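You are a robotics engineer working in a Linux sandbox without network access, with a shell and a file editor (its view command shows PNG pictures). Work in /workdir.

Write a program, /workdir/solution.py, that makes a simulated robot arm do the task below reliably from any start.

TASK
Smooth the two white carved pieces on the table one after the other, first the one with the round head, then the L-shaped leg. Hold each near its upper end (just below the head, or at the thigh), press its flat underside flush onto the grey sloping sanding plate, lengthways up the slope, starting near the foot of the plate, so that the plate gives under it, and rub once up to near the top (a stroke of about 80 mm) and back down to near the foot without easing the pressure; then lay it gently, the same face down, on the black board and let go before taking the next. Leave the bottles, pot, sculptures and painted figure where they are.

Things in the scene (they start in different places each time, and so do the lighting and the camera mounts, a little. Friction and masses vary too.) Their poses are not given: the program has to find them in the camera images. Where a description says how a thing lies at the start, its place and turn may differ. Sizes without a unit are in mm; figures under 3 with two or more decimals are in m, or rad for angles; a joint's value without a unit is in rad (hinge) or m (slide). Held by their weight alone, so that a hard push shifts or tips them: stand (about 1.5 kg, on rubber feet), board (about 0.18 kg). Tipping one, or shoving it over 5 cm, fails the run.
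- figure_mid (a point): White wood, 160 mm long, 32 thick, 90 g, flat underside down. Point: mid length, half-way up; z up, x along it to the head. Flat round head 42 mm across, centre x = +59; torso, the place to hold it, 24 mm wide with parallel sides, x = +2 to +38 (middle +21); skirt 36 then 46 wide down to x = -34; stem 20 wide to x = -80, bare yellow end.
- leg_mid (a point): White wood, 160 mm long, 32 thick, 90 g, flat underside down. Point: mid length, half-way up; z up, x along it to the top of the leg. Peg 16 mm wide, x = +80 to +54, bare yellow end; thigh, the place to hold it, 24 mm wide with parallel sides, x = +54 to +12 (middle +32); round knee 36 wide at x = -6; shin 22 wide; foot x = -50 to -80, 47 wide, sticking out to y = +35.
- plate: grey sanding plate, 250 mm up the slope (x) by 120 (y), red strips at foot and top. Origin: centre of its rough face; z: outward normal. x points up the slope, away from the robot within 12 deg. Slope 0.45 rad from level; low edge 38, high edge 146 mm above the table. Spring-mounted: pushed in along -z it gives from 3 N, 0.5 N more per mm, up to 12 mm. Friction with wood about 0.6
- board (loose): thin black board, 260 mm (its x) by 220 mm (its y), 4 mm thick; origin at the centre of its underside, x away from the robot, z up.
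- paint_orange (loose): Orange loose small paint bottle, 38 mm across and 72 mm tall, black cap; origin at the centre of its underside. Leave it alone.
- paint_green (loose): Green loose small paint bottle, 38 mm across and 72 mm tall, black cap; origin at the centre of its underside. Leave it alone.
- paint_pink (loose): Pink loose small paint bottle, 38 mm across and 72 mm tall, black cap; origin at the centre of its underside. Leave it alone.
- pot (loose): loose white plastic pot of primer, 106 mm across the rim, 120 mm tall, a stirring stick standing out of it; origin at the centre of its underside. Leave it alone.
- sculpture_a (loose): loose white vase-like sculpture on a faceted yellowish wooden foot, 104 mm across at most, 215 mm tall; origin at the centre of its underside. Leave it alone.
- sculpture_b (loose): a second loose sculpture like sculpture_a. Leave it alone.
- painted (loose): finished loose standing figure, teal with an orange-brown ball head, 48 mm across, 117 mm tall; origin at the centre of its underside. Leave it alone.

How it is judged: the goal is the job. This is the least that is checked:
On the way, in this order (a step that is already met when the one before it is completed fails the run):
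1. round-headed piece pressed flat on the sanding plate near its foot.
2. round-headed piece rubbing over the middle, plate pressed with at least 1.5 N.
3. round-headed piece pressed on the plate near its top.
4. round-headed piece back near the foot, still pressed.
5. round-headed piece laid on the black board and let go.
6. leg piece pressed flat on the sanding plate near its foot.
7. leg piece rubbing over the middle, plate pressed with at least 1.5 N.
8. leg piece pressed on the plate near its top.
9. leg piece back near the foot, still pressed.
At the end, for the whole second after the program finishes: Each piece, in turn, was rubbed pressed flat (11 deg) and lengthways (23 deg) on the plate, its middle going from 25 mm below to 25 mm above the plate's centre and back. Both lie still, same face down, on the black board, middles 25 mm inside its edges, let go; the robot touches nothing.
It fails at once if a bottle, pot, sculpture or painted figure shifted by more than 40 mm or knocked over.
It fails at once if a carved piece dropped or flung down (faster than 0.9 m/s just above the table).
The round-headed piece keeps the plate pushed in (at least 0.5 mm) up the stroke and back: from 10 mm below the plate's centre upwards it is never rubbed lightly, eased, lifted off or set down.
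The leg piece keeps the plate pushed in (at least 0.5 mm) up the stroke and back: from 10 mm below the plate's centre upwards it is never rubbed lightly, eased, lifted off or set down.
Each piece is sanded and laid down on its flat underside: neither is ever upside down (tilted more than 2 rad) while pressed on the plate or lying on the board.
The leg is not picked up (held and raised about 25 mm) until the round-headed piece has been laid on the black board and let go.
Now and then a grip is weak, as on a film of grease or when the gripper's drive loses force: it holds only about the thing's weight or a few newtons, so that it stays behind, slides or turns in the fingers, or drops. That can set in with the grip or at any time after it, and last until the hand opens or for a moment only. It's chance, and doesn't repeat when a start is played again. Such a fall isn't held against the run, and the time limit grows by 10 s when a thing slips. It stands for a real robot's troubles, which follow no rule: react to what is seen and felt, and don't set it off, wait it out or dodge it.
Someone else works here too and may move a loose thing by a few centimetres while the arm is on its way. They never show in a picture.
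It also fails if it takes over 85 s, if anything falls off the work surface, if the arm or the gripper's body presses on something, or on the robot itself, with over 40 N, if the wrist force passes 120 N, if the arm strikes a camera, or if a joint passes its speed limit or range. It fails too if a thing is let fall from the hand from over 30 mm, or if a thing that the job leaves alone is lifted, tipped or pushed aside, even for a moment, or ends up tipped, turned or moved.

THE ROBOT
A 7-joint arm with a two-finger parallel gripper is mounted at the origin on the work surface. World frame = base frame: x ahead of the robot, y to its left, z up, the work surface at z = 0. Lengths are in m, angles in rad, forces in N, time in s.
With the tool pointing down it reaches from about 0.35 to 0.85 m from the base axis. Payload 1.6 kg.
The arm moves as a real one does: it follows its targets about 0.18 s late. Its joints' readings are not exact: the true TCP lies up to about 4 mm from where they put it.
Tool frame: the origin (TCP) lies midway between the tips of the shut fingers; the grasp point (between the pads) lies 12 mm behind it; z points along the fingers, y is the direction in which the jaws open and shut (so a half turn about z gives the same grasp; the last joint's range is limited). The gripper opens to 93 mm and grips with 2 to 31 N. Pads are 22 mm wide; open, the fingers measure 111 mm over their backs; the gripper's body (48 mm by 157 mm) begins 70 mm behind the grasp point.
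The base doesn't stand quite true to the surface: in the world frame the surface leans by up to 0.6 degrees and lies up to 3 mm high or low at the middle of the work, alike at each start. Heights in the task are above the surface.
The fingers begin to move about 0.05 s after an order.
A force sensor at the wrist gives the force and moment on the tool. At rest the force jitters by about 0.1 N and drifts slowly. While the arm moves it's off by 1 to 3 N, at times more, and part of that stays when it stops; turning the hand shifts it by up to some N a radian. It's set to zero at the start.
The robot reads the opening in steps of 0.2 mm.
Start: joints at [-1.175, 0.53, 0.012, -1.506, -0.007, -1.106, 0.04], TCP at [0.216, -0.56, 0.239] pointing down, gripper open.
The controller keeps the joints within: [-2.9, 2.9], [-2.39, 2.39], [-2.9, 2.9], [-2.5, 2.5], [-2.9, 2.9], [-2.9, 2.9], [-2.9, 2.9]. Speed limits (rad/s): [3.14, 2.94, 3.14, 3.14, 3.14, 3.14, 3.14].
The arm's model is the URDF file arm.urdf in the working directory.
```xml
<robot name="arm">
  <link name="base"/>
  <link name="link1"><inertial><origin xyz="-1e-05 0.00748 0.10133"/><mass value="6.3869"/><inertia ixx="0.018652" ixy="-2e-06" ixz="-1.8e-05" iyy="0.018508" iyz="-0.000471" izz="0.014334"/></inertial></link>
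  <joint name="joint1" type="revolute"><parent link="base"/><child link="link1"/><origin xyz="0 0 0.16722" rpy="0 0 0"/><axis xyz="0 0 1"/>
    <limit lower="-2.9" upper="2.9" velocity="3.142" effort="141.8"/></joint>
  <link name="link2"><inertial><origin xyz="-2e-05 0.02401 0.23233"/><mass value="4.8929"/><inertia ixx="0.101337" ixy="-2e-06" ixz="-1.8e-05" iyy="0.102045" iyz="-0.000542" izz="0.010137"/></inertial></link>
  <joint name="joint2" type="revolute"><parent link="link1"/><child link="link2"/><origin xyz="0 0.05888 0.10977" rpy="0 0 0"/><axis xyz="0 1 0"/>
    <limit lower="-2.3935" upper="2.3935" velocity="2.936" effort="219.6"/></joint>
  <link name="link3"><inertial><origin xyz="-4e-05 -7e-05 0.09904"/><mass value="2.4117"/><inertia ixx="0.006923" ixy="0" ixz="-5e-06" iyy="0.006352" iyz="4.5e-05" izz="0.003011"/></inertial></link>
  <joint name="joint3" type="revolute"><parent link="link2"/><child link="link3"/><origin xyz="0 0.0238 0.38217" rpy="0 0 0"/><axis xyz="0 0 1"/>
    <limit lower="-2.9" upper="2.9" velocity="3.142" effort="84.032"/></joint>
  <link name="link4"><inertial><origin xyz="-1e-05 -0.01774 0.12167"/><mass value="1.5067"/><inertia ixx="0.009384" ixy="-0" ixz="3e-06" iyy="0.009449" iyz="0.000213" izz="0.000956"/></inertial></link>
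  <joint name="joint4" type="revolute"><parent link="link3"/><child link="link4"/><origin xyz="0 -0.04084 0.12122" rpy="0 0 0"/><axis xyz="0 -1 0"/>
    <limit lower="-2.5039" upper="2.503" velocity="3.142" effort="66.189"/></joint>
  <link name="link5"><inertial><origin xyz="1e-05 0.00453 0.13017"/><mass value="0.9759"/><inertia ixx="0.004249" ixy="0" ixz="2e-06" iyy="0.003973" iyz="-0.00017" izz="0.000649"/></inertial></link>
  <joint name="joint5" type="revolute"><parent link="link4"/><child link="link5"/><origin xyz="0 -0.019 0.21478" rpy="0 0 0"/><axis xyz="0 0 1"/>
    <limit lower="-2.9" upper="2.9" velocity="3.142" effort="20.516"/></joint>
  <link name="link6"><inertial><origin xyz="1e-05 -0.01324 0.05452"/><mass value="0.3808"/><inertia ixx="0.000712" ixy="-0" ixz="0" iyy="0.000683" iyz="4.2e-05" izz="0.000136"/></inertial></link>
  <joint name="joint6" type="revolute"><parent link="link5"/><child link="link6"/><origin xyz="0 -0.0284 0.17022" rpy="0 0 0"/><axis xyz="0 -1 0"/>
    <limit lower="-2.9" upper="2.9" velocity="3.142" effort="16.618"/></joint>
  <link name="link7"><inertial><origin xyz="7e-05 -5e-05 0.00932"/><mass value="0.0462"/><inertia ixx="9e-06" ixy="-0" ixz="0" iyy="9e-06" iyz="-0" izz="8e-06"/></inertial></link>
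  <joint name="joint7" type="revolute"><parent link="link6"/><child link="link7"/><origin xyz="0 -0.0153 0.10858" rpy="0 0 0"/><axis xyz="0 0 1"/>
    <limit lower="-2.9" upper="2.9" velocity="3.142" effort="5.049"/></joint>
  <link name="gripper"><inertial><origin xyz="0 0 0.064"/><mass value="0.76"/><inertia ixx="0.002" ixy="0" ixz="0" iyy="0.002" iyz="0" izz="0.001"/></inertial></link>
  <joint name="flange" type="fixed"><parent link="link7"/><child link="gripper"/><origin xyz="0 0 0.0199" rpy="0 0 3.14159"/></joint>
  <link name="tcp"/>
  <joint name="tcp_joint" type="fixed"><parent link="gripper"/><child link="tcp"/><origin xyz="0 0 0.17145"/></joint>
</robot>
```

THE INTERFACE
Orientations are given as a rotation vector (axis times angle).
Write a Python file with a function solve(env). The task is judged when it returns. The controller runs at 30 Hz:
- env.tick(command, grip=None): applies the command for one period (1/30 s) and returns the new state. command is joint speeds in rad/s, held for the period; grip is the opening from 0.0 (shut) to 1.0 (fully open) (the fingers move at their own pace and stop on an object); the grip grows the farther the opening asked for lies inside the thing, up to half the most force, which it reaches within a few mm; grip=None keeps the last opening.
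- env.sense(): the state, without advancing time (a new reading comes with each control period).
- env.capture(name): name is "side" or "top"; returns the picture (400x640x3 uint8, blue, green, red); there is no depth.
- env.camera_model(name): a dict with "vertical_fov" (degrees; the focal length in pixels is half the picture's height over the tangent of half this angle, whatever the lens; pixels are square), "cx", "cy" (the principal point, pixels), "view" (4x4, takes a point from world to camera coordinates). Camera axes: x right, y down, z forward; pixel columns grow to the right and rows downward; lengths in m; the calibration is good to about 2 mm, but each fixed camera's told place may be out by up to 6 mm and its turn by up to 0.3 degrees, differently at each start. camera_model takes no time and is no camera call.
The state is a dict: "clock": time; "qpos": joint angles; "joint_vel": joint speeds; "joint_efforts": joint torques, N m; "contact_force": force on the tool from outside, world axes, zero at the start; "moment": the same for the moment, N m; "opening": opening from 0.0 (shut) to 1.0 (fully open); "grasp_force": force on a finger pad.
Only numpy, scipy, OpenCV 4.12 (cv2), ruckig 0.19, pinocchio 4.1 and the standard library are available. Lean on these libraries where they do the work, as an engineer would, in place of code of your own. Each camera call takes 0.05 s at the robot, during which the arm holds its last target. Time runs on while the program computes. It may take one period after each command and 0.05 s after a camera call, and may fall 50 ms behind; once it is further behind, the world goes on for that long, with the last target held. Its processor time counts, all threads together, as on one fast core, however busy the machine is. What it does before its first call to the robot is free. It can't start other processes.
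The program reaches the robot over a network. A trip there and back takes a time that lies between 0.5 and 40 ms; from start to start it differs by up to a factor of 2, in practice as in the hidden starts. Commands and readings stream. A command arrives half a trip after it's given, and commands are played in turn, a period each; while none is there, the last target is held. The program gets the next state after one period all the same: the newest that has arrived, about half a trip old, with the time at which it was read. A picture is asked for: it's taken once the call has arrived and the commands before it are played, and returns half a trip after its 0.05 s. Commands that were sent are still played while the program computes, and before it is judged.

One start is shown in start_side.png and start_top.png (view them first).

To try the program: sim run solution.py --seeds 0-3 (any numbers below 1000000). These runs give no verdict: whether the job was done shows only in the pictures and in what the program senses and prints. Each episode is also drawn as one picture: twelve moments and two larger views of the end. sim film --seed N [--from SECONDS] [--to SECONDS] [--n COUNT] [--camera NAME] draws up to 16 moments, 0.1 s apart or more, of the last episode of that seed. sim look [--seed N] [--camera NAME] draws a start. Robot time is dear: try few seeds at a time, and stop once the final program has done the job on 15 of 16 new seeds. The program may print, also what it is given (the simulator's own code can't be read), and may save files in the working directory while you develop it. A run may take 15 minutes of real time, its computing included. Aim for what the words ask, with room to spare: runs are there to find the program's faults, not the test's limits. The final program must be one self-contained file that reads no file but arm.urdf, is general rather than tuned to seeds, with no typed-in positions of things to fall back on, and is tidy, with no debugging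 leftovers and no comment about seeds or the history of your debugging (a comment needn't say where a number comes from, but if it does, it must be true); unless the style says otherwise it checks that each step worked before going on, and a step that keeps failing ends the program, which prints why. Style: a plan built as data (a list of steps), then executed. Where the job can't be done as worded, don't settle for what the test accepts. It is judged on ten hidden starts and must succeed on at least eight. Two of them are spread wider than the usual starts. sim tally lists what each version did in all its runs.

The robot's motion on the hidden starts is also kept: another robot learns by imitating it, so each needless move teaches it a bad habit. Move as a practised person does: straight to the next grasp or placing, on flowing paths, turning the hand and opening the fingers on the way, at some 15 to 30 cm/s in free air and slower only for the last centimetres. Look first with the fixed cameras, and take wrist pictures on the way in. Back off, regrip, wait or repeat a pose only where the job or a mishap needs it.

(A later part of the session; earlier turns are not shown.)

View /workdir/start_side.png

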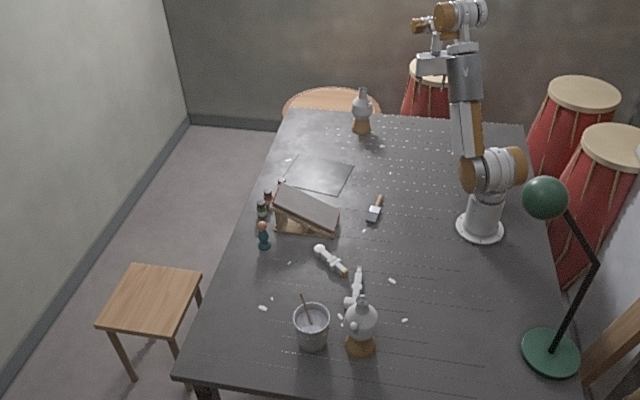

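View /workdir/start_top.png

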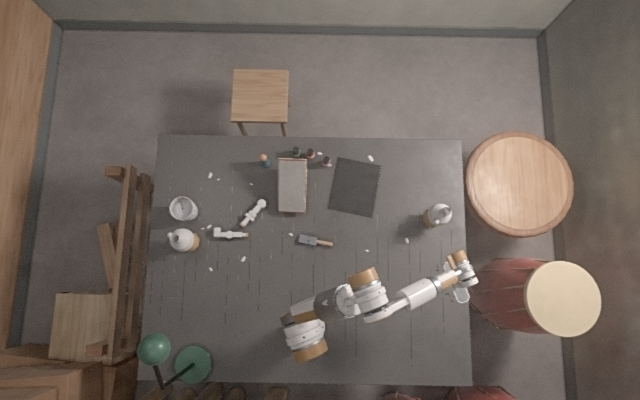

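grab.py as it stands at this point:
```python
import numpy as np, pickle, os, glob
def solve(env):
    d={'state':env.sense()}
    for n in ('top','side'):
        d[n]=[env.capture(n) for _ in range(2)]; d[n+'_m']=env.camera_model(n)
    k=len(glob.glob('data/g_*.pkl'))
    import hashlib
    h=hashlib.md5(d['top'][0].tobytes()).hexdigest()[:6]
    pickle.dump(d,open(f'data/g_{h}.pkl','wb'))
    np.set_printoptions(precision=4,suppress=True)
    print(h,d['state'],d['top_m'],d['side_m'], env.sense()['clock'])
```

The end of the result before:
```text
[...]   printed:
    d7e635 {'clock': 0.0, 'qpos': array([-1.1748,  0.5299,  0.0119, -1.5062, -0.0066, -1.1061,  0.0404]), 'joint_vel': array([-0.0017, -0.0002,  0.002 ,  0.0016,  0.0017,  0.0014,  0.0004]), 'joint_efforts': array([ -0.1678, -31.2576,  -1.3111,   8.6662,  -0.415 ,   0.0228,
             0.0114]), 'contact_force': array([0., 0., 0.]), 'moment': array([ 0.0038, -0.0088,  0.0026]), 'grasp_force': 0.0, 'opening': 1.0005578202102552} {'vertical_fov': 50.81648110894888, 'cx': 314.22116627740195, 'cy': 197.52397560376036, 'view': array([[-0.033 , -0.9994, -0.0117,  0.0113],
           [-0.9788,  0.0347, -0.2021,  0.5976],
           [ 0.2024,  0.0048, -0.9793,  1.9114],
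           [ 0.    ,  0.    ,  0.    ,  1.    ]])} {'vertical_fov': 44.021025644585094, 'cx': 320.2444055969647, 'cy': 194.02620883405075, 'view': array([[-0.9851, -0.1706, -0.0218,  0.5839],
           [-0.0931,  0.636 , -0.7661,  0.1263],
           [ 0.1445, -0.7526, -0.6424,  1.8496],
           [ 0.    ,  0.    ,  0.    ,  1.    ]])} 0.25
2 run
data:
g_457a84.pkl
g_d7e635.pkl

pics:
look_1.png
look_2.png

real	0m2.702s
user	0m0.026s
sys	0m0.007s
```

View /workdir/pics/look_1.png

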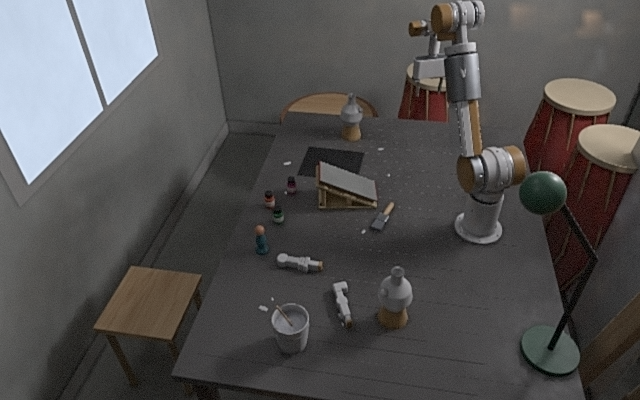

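```bash
cd /workdir; sed -i "s/^    print(h,.*/    print('HASH',h)/" grab.py; mv data/g_457a84.pkl data/s0.pkl; mv data/g_d7e635.pkl data/s1.pkl
sim run grab.py --seeds 2-23 > /tmp/o.txt; python3 - <<'E'
import re,os,pickle,cv2,numpy as np
t=open('/tmp/o.txt').read()
for s,h in re.findall(r'seed (\d+):.*?HASH (\w+)',t,re.S): os.rename(f'data/g_{h}.pkl',f'data/s{s}.pkl')
for part in range(2):
  for n,(x0,y0,x1,y1) in dict(top=(140,120,480,300),side=(190,90,470,390)).items():
    ims=[]
    for s in range(part*12,part*12+12):
        im=pickle.load(open(f'data/s{s}.pkl','rb'))[n][0][y0:y1,x0:x1]
        im=cv2.resize(im,None,fx=1.8,fy=1.8,interpolation=cv2.INTER_CUBIC); cv2.putText(im,str(s),(5,20),0,.7,(0,255,255),2); ims.append(im)
    c=3 if n=='top' else 4
    cv2.imwrite(f'/tmp/m_{n}{part}.png',np.vstack([np.hstack(ims[i:i+c]) for i in range(0,12,c)]))
E
```

View /tmp/m_top0.png

View /tmp/m_top1.png

View /tmp/m_side0.png

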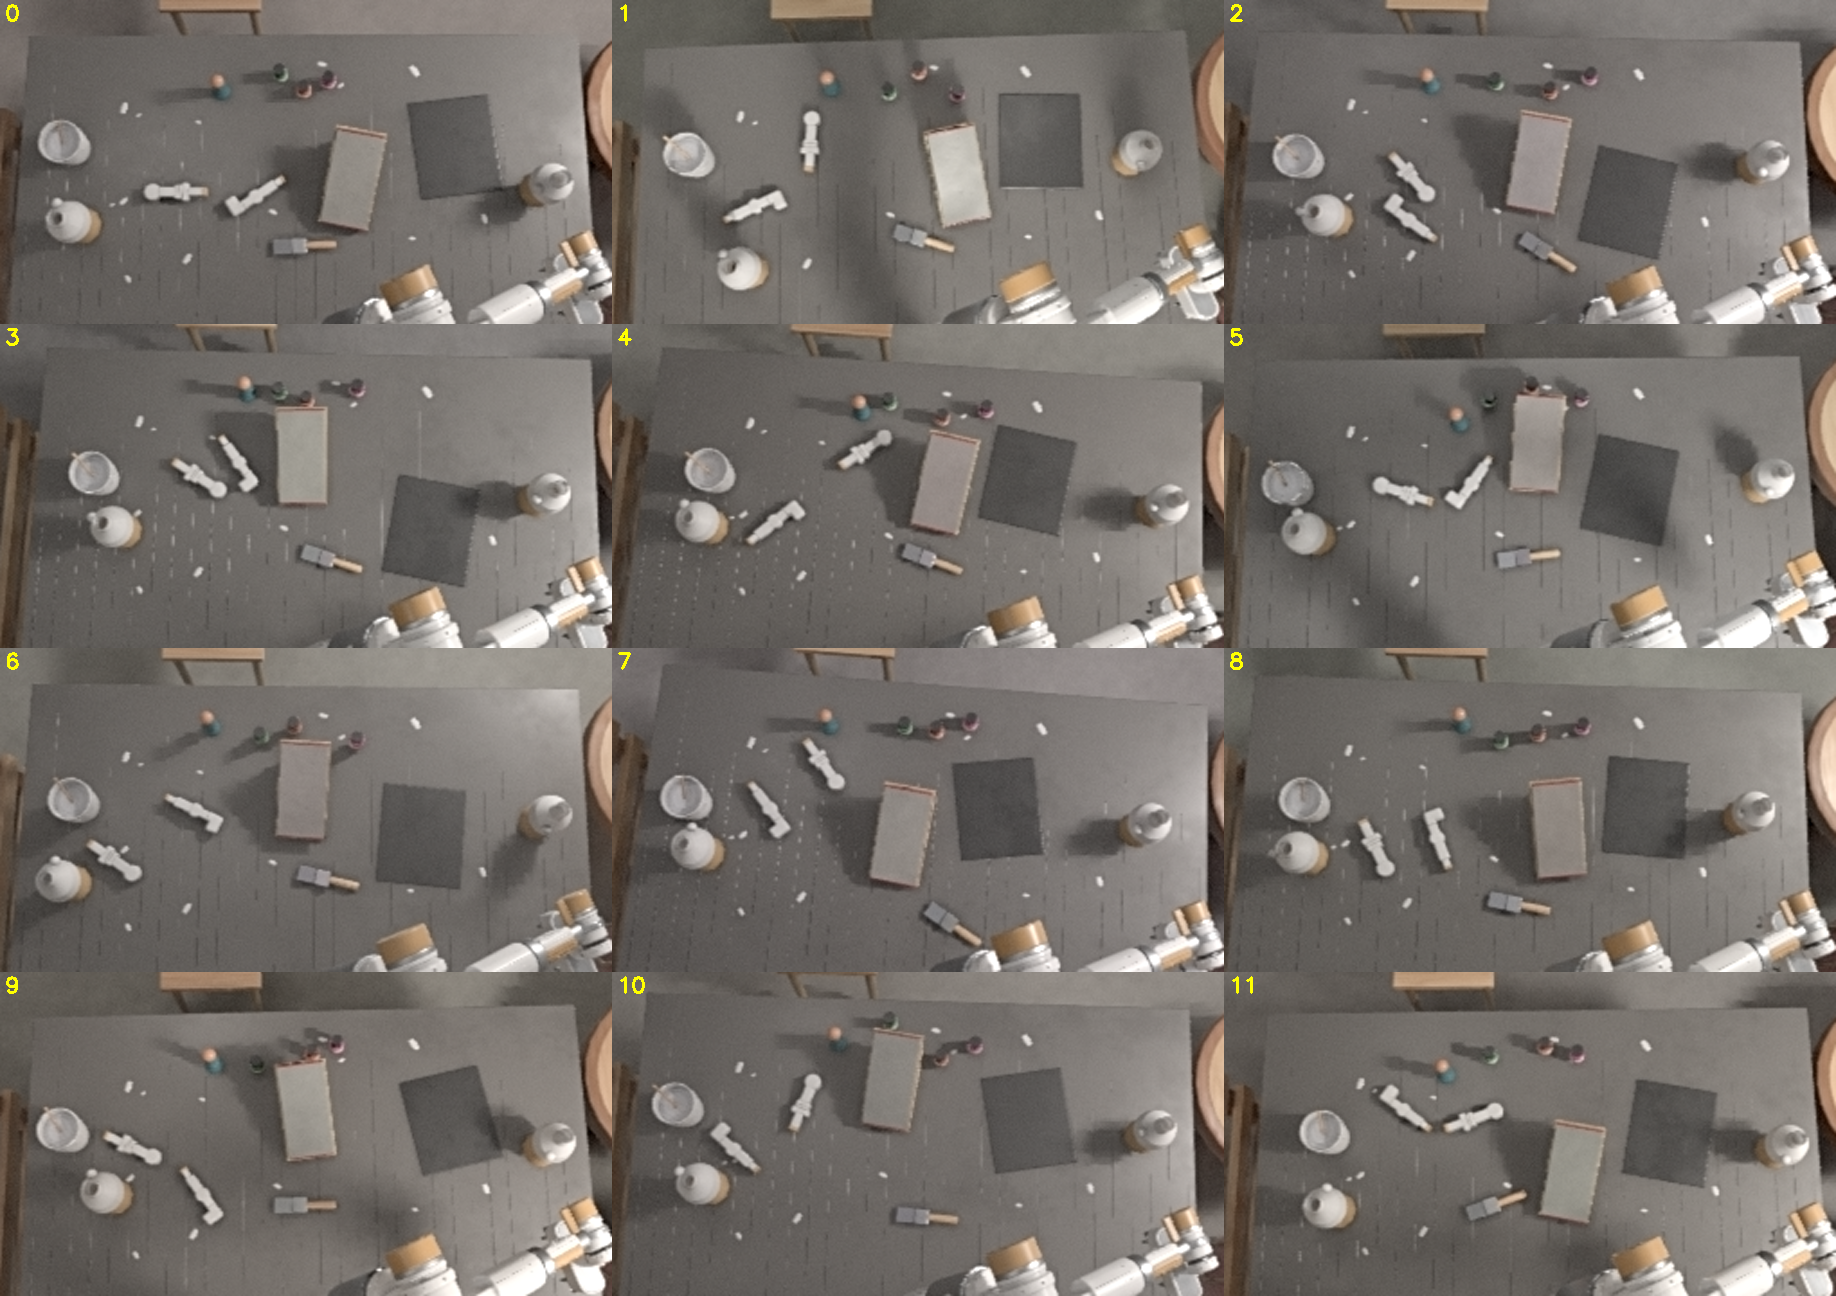

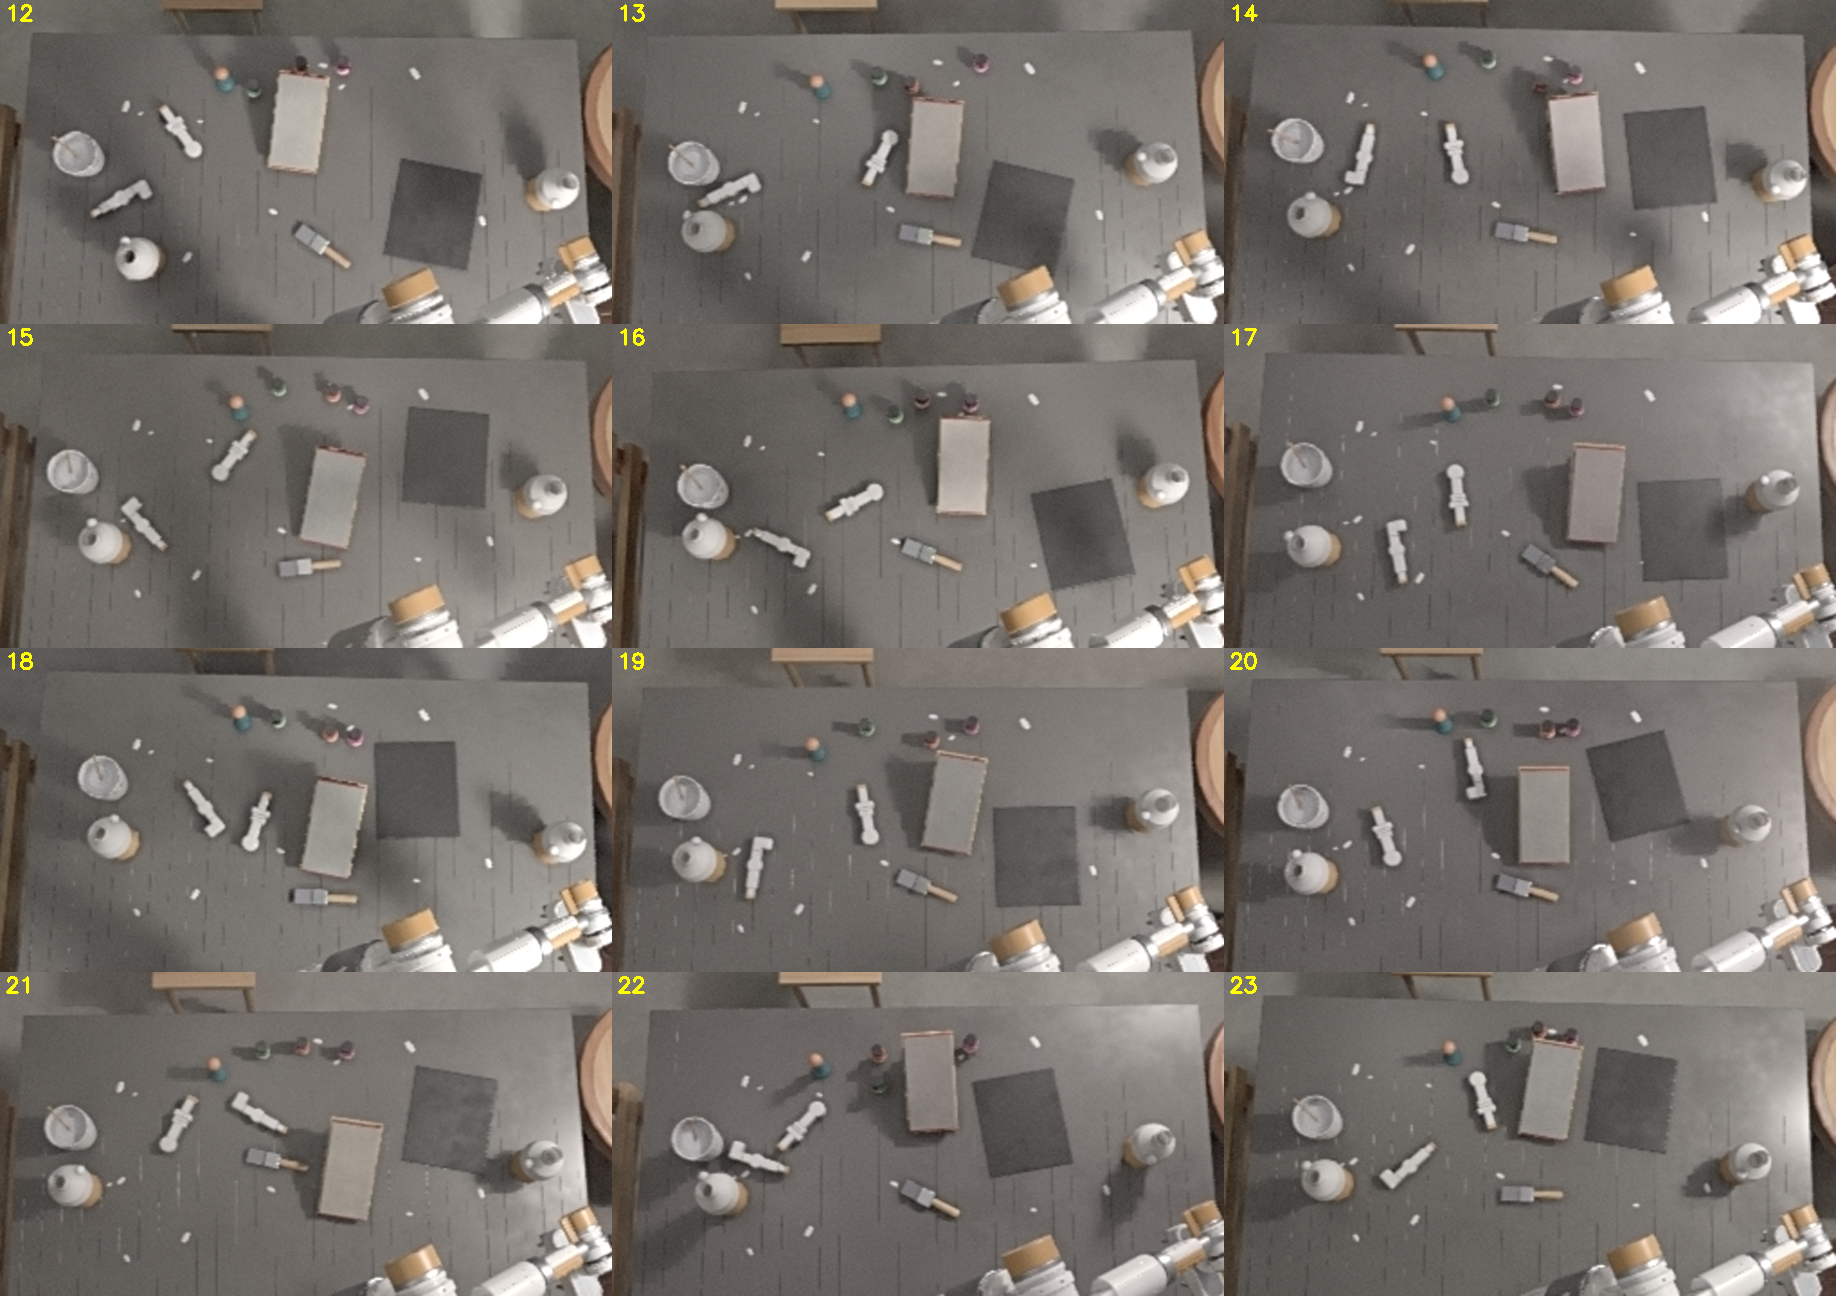

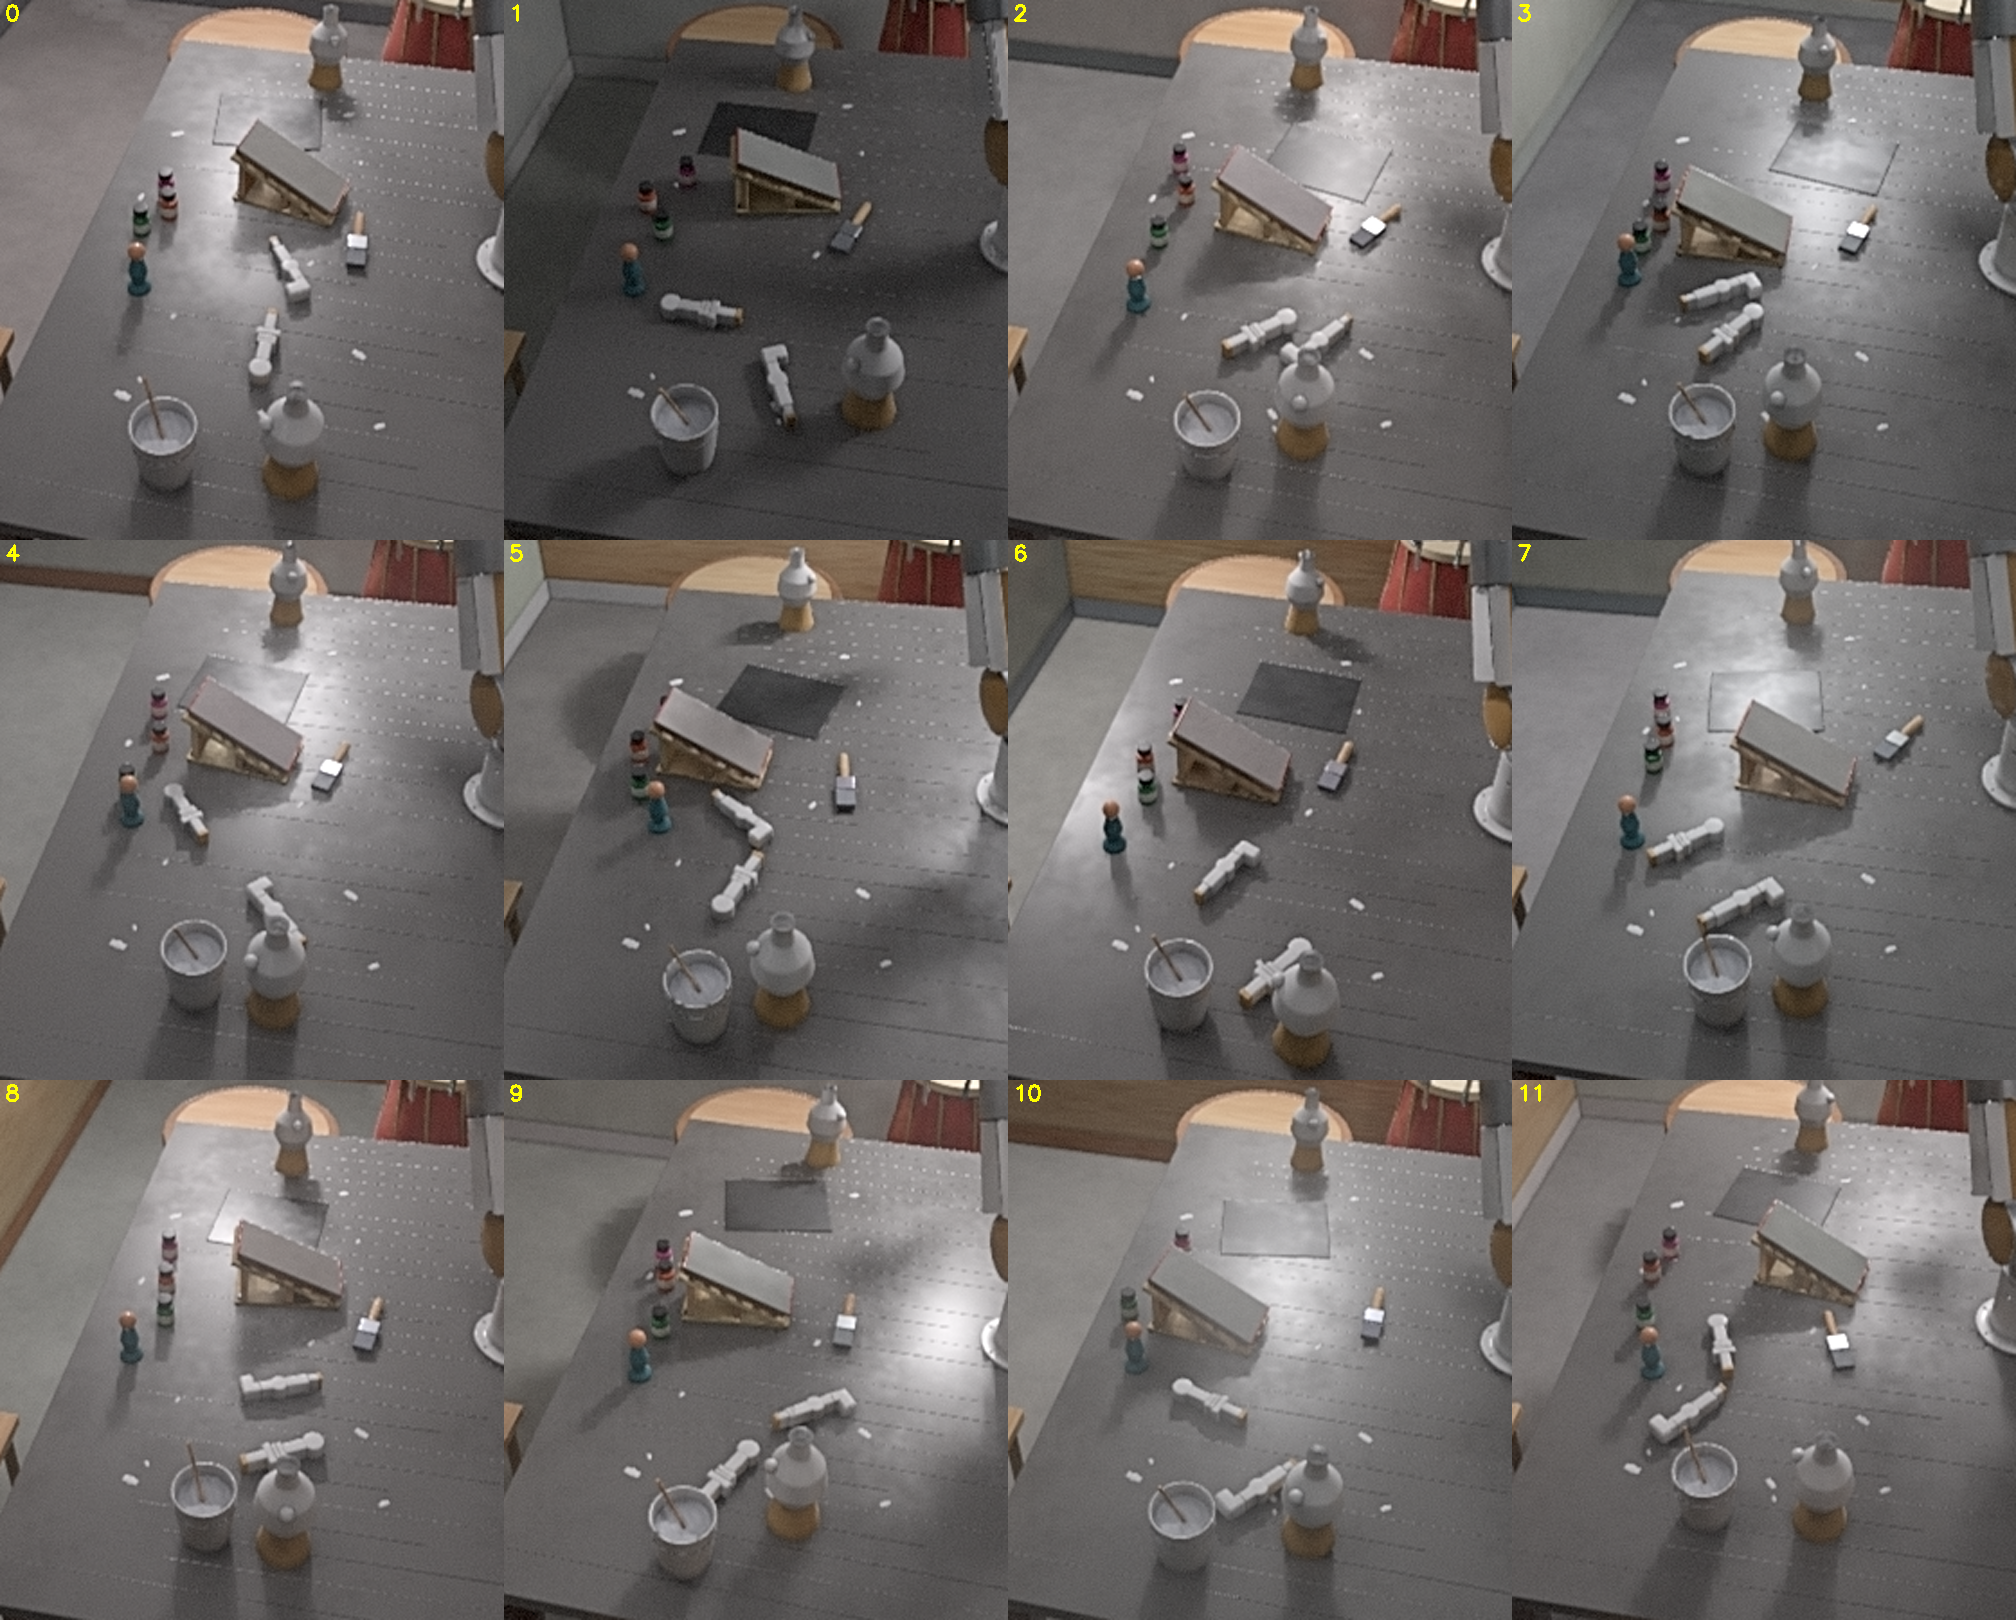

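```bash
cd /workdir; cat > probe1.py <<'E'
import numpy as np, pickle, pinocchio as pin
from scipy.spatial.transform import Rotation as Ro
M=pin.buildModelFromUrdf('arm.urdf'); D=M.createData(); F=M.getFrameId('tcp')
def fk(q):
    pin.framesForwardKinematics(M,D,q); return D.oMf[F].copy()
def ik(T,q):
    q=q.copy()
    for i in range(100):
        C=fk(q); e=np.r_[T.translation-C.translation,pin.log3(T.rotation@C.rotation.T)]
        J=pin.computeFrameJacobian(M,D,q,F,pin.LOCAL_WORLD_ALIGNED)
        J=np.vstack([J,np.eye(7)[2]]); e=np.r_[e,-q[2]]
        dq=np.linalg.solve(J.T@J+1e-4*np.eye(7),J.T@e); q+=dq*min(1,.3/max(1e-9,np.abs(dq).max()))
    return q
def solve(env):
    s=env.sense(); q=s['qpos'].copy(); log=[]; pics=[]
    print(fk(q))
    def go(q1,T,grip=None):
        nonlocal q
        n=int(T*30); q0=q.copy()
        for i in range(1,n+15):
            u=min(1,i/n); u=10*u**3-15*u**4+6*u**5
            qn=q0+(q1-q0)*u; s=env.tick((qn-q)*30,grip); q=qn; log.append((q.copy(),s))
    def snap():
        pics.append((env.sense(),env.capture('top'),env.capture('side')))
    def pose(p,yaw): return pin.SE3(Ro.from_euler('z',yaw).as_matrix()@np.diag([1.,-1,-1]),np.array(p))
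    snap()
    for p,yaw,g in [((.55,0,.3),0,1),((.5,.3,.27),0,.6),((.5,.3,.27),1.57,.6),((.35,.6,.55),1.57,1),((.35,.6,.55),0,1),((.35,.6,.55),0,0)]:
        q1=ik(pose(p,yaw),ik(pose(p,np.arctan2(p[1],p[0])+np.pi*(fk(q*[0,1,1,1,1,1,0]).rotation[0,0]<0)),q*[0,1,1,1,1,1,0]+np.eye(7)[0]*np.arctan2(p[1],p[0])))
        print(q1.round(2)); go(q1,max(.5,1.5*np.abs(q1-q).max()**.5),g); snap()
    pickle.dump((log,pics,env.camera_model('top'),env.camera_model('side')),open('data/p1.pkl','wb'))
E
python3 -c "
from probe1 import *
print(fk(np.array([0, 0.53, 0., -1.506, 0, -1.106, 0.0])))"
sim run probe1.py --seeds 0; ls pics
```

```text
  R =
           1  2.65359e-06 -0.000407346
 2.65359e-06           -1            0
-0.000407346 -1.08093e-09           -1
  p = 0.598444 -0.02086 0.238676

seed 0: ran (13.93 s)
  peaks (forces smoothed over 0.04 s; joint_speed as a share of its limit): {'wrist_N': 1.2, 'joint_speed': 0.49}
  printed:
      R =
        0.360462    -0.932774 -0.000113598
       -0.932774    -0.360462  0.000640175
    -0.000638087 -0.000124798           -1
      p =  0.216257 -0.559365  0.238327
    
    [ 0.04  0.39 -0.   -1.56 -0.   -1.19  0.04]
    [ 0.58  0.47 -0.   -1.51 -0.   -1.16  0.58]
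    [ 0.58  0.47 -0.   -1.51 -0.   -1.16 -0.99]
    [ 1.07  0.78 -0.   -0.24 -0.   -2.13 -0.5 ]
    [ 1.07  0.96  0.    0.19 -0.   -2.37  1.07]
    [ 1.07  0.84 -0.   -0.1   0.   -2.21  1.07]
seed 0 drawn, picture: /workdir/pics/film_25_0.png
1 run
film_25_0.png
look_1.png
look_2.png
```

View /workdir/pics/film_25_0.png

```bash
cd /workdir; cat > /tmp/v.py <<'E'
import sys; sys.path.insert(0,'/workdir')
from probe1 import *
import cv2
log,pics,mt,ms=pickle.load(open('data/p1.pkl','rb'))
def proj(m,p):
    f=200/np.tan(np.radians(m['vertical_fov'])/2); c=m['view']@np.r_[p,1]; return np.array([m['cx']+f*c[0]/c[2],m['cy']+f*c[1]/c[2]])
rows=[]
for k,m in ((1,mt),(2,ms)):
  r=[]
  for pc in pics[1:]:
    T=fk(pc[0]['qpos']); u=proj(m,T.act(np.array([0,0,-.12])))
    S=5;h=55 if k==1 else 75; S=3.6*75/h
    A=np.array([[S,0,-(u[0]-h)*S],[0,S,-(u[1]-h)*S]])
    im=cv2.warpAffine(pc[k],A,(540,540),flags=cv2.INTER_CUBIC)
    for p in [(0,0,0),(0,.0785,-.082),(0,-.0785,-.082),(0,0,-.171)]:
        v=A@np.r_[proj(m,T.act(np.array(p,float))),1]; cv2.circle(im,tuple(np.round(v).astype(int)),2,(0,0,255),-1)
    r.append(im)
  rows+= [np.hstack(r[:3]),np.hstack(r[3:])]
cv2.imwrite('/tmp/a.png',np.vstack(rows))
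qc=np.array([l[0] for l in log]); qm=np.array([l[1]['qpos'] for l in log]); t=np.array([l[1]['clock'] for l in log]); Fo=np.array([l[1]['contact_force'] for l in log])
np.set_printoptions(precision=4,suppress=True,linewidth=200)
for i in range(0,130,4): print(i,t[i].round(3),qc[i,0].round(4),qm[i,0].round(4),(qc[i]-qm[i]),Fo[i].round(2),round(log[i][1]['opening'],3))
print(Fo[::15].round(2))
E
python3 /tmp/v.py
```

View /tmp/a.png

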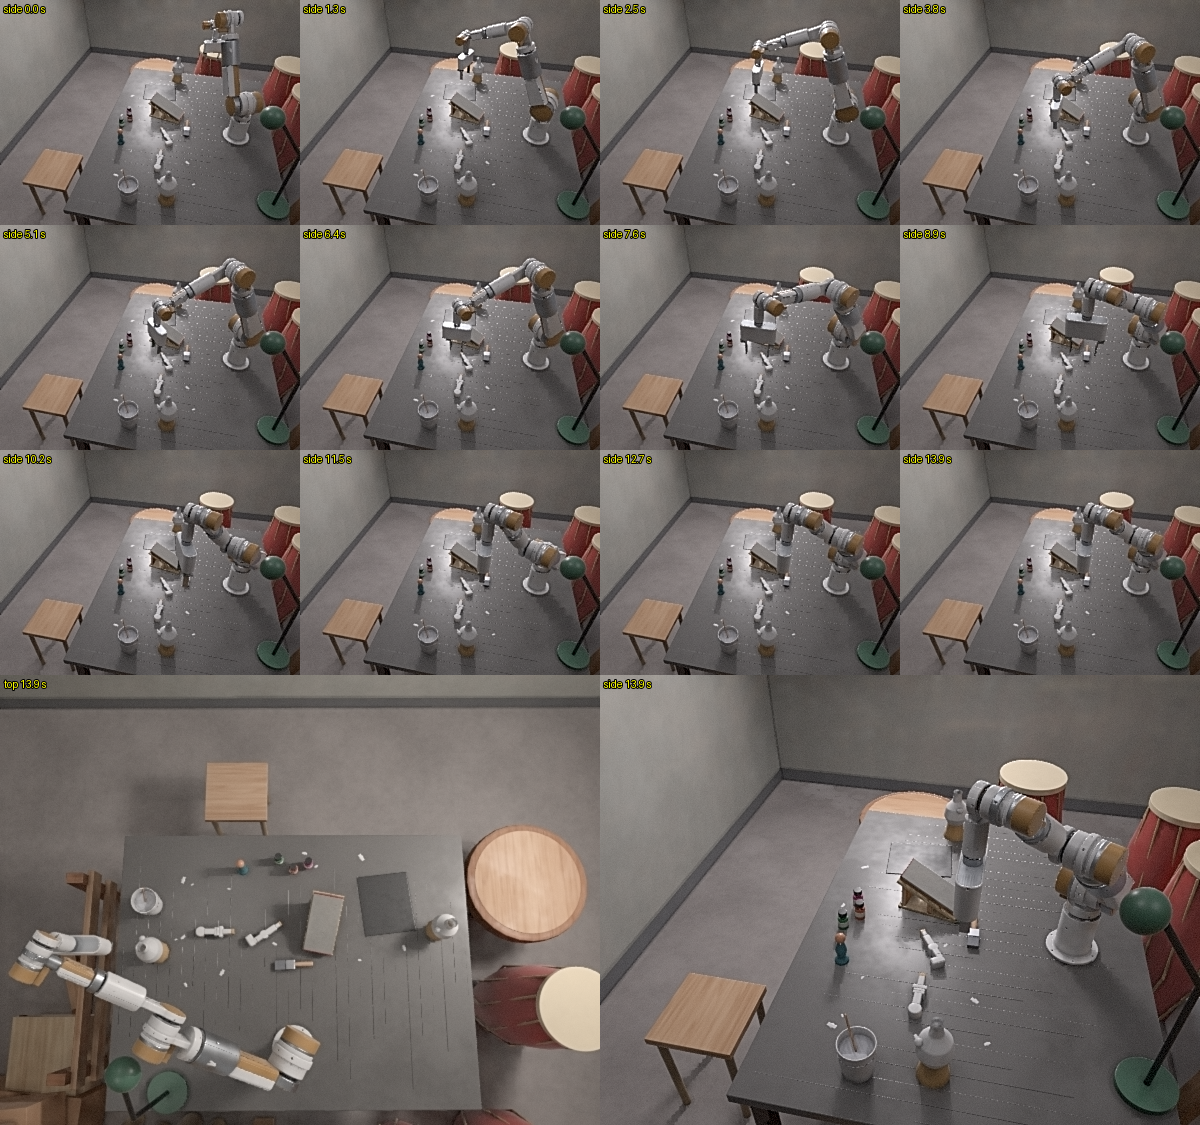

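```text
0 0.15 -1.1747 -1.1748 [ 0.0001 -0.      0.      0.0001 -0.     -0.0001  0.0001] [-0.01  0.09 -0.04] 1.001
4 0.283 -1.1638 -1.1747 [ 0.0109 -0.0012 -0.0001 -0.0004  0.0001 -0.0009 -0.    ] [ 0.04 -0.22  0.08] 1.001
8 0.417 -1.1189 -1.1686 [ 0.0498 -0.0058 -0.0004 -0.0024  0.0003 -0.004  -0.0001] [-1.36 -0.35 -0.14] 1.001
12 0.55 -1.0289 -1.1359 [ 0.107  -0.0126 -0.0006 -0.0058  0.0008 -0.0077 -0.0003] [-1.24 -0.11 -1.33] 1.001
16 0.683 -0.8954 -1.0634 [ 0.168  -0.0197 -0.0011 -0.0085  0.0016 -0.012  -0.0006] [-3.15 -0.16  0.29] 1.001
20 0.817 -0.7287 -0.9475 [ 0.2188 -0.0256 -0.0018 -0.0109  0.0025 -0.0158 -0.0007] [-3.49 -1.2   0.71] 1.001
24 0.95 -0.5452 -0.7945 [ 0.2492 -0.0291 -0.0025 -0.0125  0.0024 -0.0182 -0.0007] [-1.79 -2.33 -1.37] 1.001
28 1.083 -0.3643 -0.6181 [ 0.2539 -0.0295 -0.0032 -0.0128  0.0022 -0.0188 -0.0008] [-0.95  1.33  0.83] 1.001
32 1.217 -0.2045 -0.4366 [ 0.2321 -0.0268 -0.0035 -0.012   0.0019 -0.0173 -0.0007] [ 0.75  0.47 -1.42] 1.001
36 1.35 -0.0812 -0.2686 [ 0.1875 -0.0213 -0.0035 -0.01    0.0015 -0.0142 -0.0006] [-2.1   1.76 -2.27] 1.001
40 1.483 -0.0028 -0.1309 [ 0.1281 -0.0141 -0.0031 -0.0073  0.0009 -0.01   -0.0005] [-1.25  0.91  0.92] 1.001
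44 1.617 0.0321 -0.0344 [ 0.0665 -0.0068 -0.0025 -0.0044  0.0005 -0.0056 -0.0004] [-2.7   1.14  0.78] 1.001
48 1.75 0.0379 0.0182 [ 0.0198 -0.0014 -0.0019 -0.0023  0.0004 -0.0022 -0.0003] [-2.41  0.59 -0.31] 1.001
52 1.883 0.0379 0.0346 [ 0.0033  0.0001 -0.0006 -0.0012  0.0004 -0.0007 -0.0001] [-2.29 -0.73 -0.18] 1.001
56 2.017 0.0379 0.0358 [ 0.0022  0.0001  0.0004 -0.0008  0.0004 -0.0003 -0.    ] [-2.47 -0.94 -0.07] 1.001
60 2.15 0.0379 0.0359 [ 0.0021  0.0001  0.0004 -0.0007  0.0003 -0.0002  0.0001] [-2.49 -0.84 -0.42] 1.001
64 2.417 0.039 0.0373 [ 0.0017  0.0002  0.0004 -0.0005  0.0002 -0.0001  0.0011] [-2.57 -1.01 -0.48] 1.001
68 2.55 0.0621 0.0387 [0.0234 0.0038 0.0004 0.0016 0.0002 0.0014 0.0232] [-2.55 -1.39 -0.24] 0.707
72 2.683 0.1279 0.0538 [0.0741 0.0122 0.0005 0.0075 0.0002 0.0055 0.0715] [-2.81 -2.   -0.52] 0.607
76 2.817 0.2318 0.1036 [0.1281 0.0205 0.0006 0.0125 0.0003 0.0086 0.1243] [-2.13 -1.74 -0.04] 0.6
80 2.95 0.3527 0.1919 [0.1608 0.0253 0.0005 0.0153 0.0002 0.0106 0.1573] [-1.44 -1.61  0.68] 0.6
84 3.083 0.4632 0.3052 [0.158  0.0245 0.0005 0.015  0.0003 0.0105 0.1568] [-1.13  0.65  1.03] 0.6
88 3.217 0.5398 0.4193 [ 0.1205  0.0185  0.0005  0.0118 -0.0002  0.0082  0.1227] [-2.9  -1.84  0.74] 0.6
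92 3.35 0.5727 0.5093 [ 0.0634  0.0094  0.0001  0.0068 -0.0004  0.0048  0.0688] [-3.15 -1.39  0.15] 0.6
96 3.483 0.5762 0.5599 [ 0.0163  0.0021 -0.0003  0.0027 -0.0005  0.0019  0.023 ] [-2.93  0.62 -0.43] 0.6
100 3.617 0.5762 0.5737 [ 0.0025  0.0003 -0.0002  0.0008 -0.0005  0.0006  0.0054] [-2.81 -0.88 -0.48] 0.6
104 3.75 0.5762 0.5744 [ 0.0018  0.0003 -0.0001  0.     -0.0004  0.0002  0.0012] [-2.4  -1.06 -0.4 ] 0.6
108 3.883 0.5762 0.5743 [ 0.0019  0.0003 -0.0002 -0.0003 -0.0003 -0.      0.0002] [-2.45 -1.18 -0.14] 0.6
112 4.15 0.5762 0.5755 [ 0.0007  0.0002  0.0001 -0.0004  0.     -0.0001 -0.0022] [-2.67 -0.89 -0.06] 0.6
116 4.283 0.5762 0.576 [ 0.0002  0.0003  0.0001 -0.0005  0.0001 -0.0001 -0.0233] [-2.42 -1.02 -0.25] 0.6
120 4.417 0.5762 0.5761 [ 0.0001  0.0001  0.0001 -0.0006  0.0001 -0.0001 -0.0674] [-2.81 -0.83 -0.08] 0.6
124 4.55 0.5762 0.5761 [ 0.0001 -0.      0.0001 -0.0006  0.0001 -0.0001 -0.1255] [-2.15 -0.65 -0.3 ] 0.6
128 4.683 0.5762 0.5762 [-0.      0.      0.     -0.0006  0.0001 -0.0001 -0.1859] [-3.05 -2.39  0.43] 0.6
[[-0.01  0.09 -0.04]
 [-1.74  0.76 -0.04]
 [ 0.27 -0.24 -0.01]
 [-2.14  0.95  1.12]
 [-2.49 -0.84 -0.42]
 [-1.22 -2.   -1.38]
 [-1.88 -0.69 -0.36]
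 [-2.53 -1.32 -0.19]
 [-2.81 -0.83 -0.08]
 [-2.4  -1.93  0.24]
 [-2.74 -3.16 -0.93]
 [-1.43 -4.5   0.21]
 [-1.72 -4.22 -0.1 ]
 [-1.72 -5.44  0.09]
 [-0.89 -3.06 -0.42]
 [-2.45 -3.85 -0.02]
 [-1.58 -4.26  0.06]
 [-1.62 -4.35 -0.08]
 [-2.27 -4.13  0.71]
 [-3.35 -0.93 -0.28]
 [-2.1  -1.27  0.46]
 [-2.5  -0.97  0.09]
 [-2.32 -0.91  0.16]
 [-2.7  -0.74 -0.2 ]]
```

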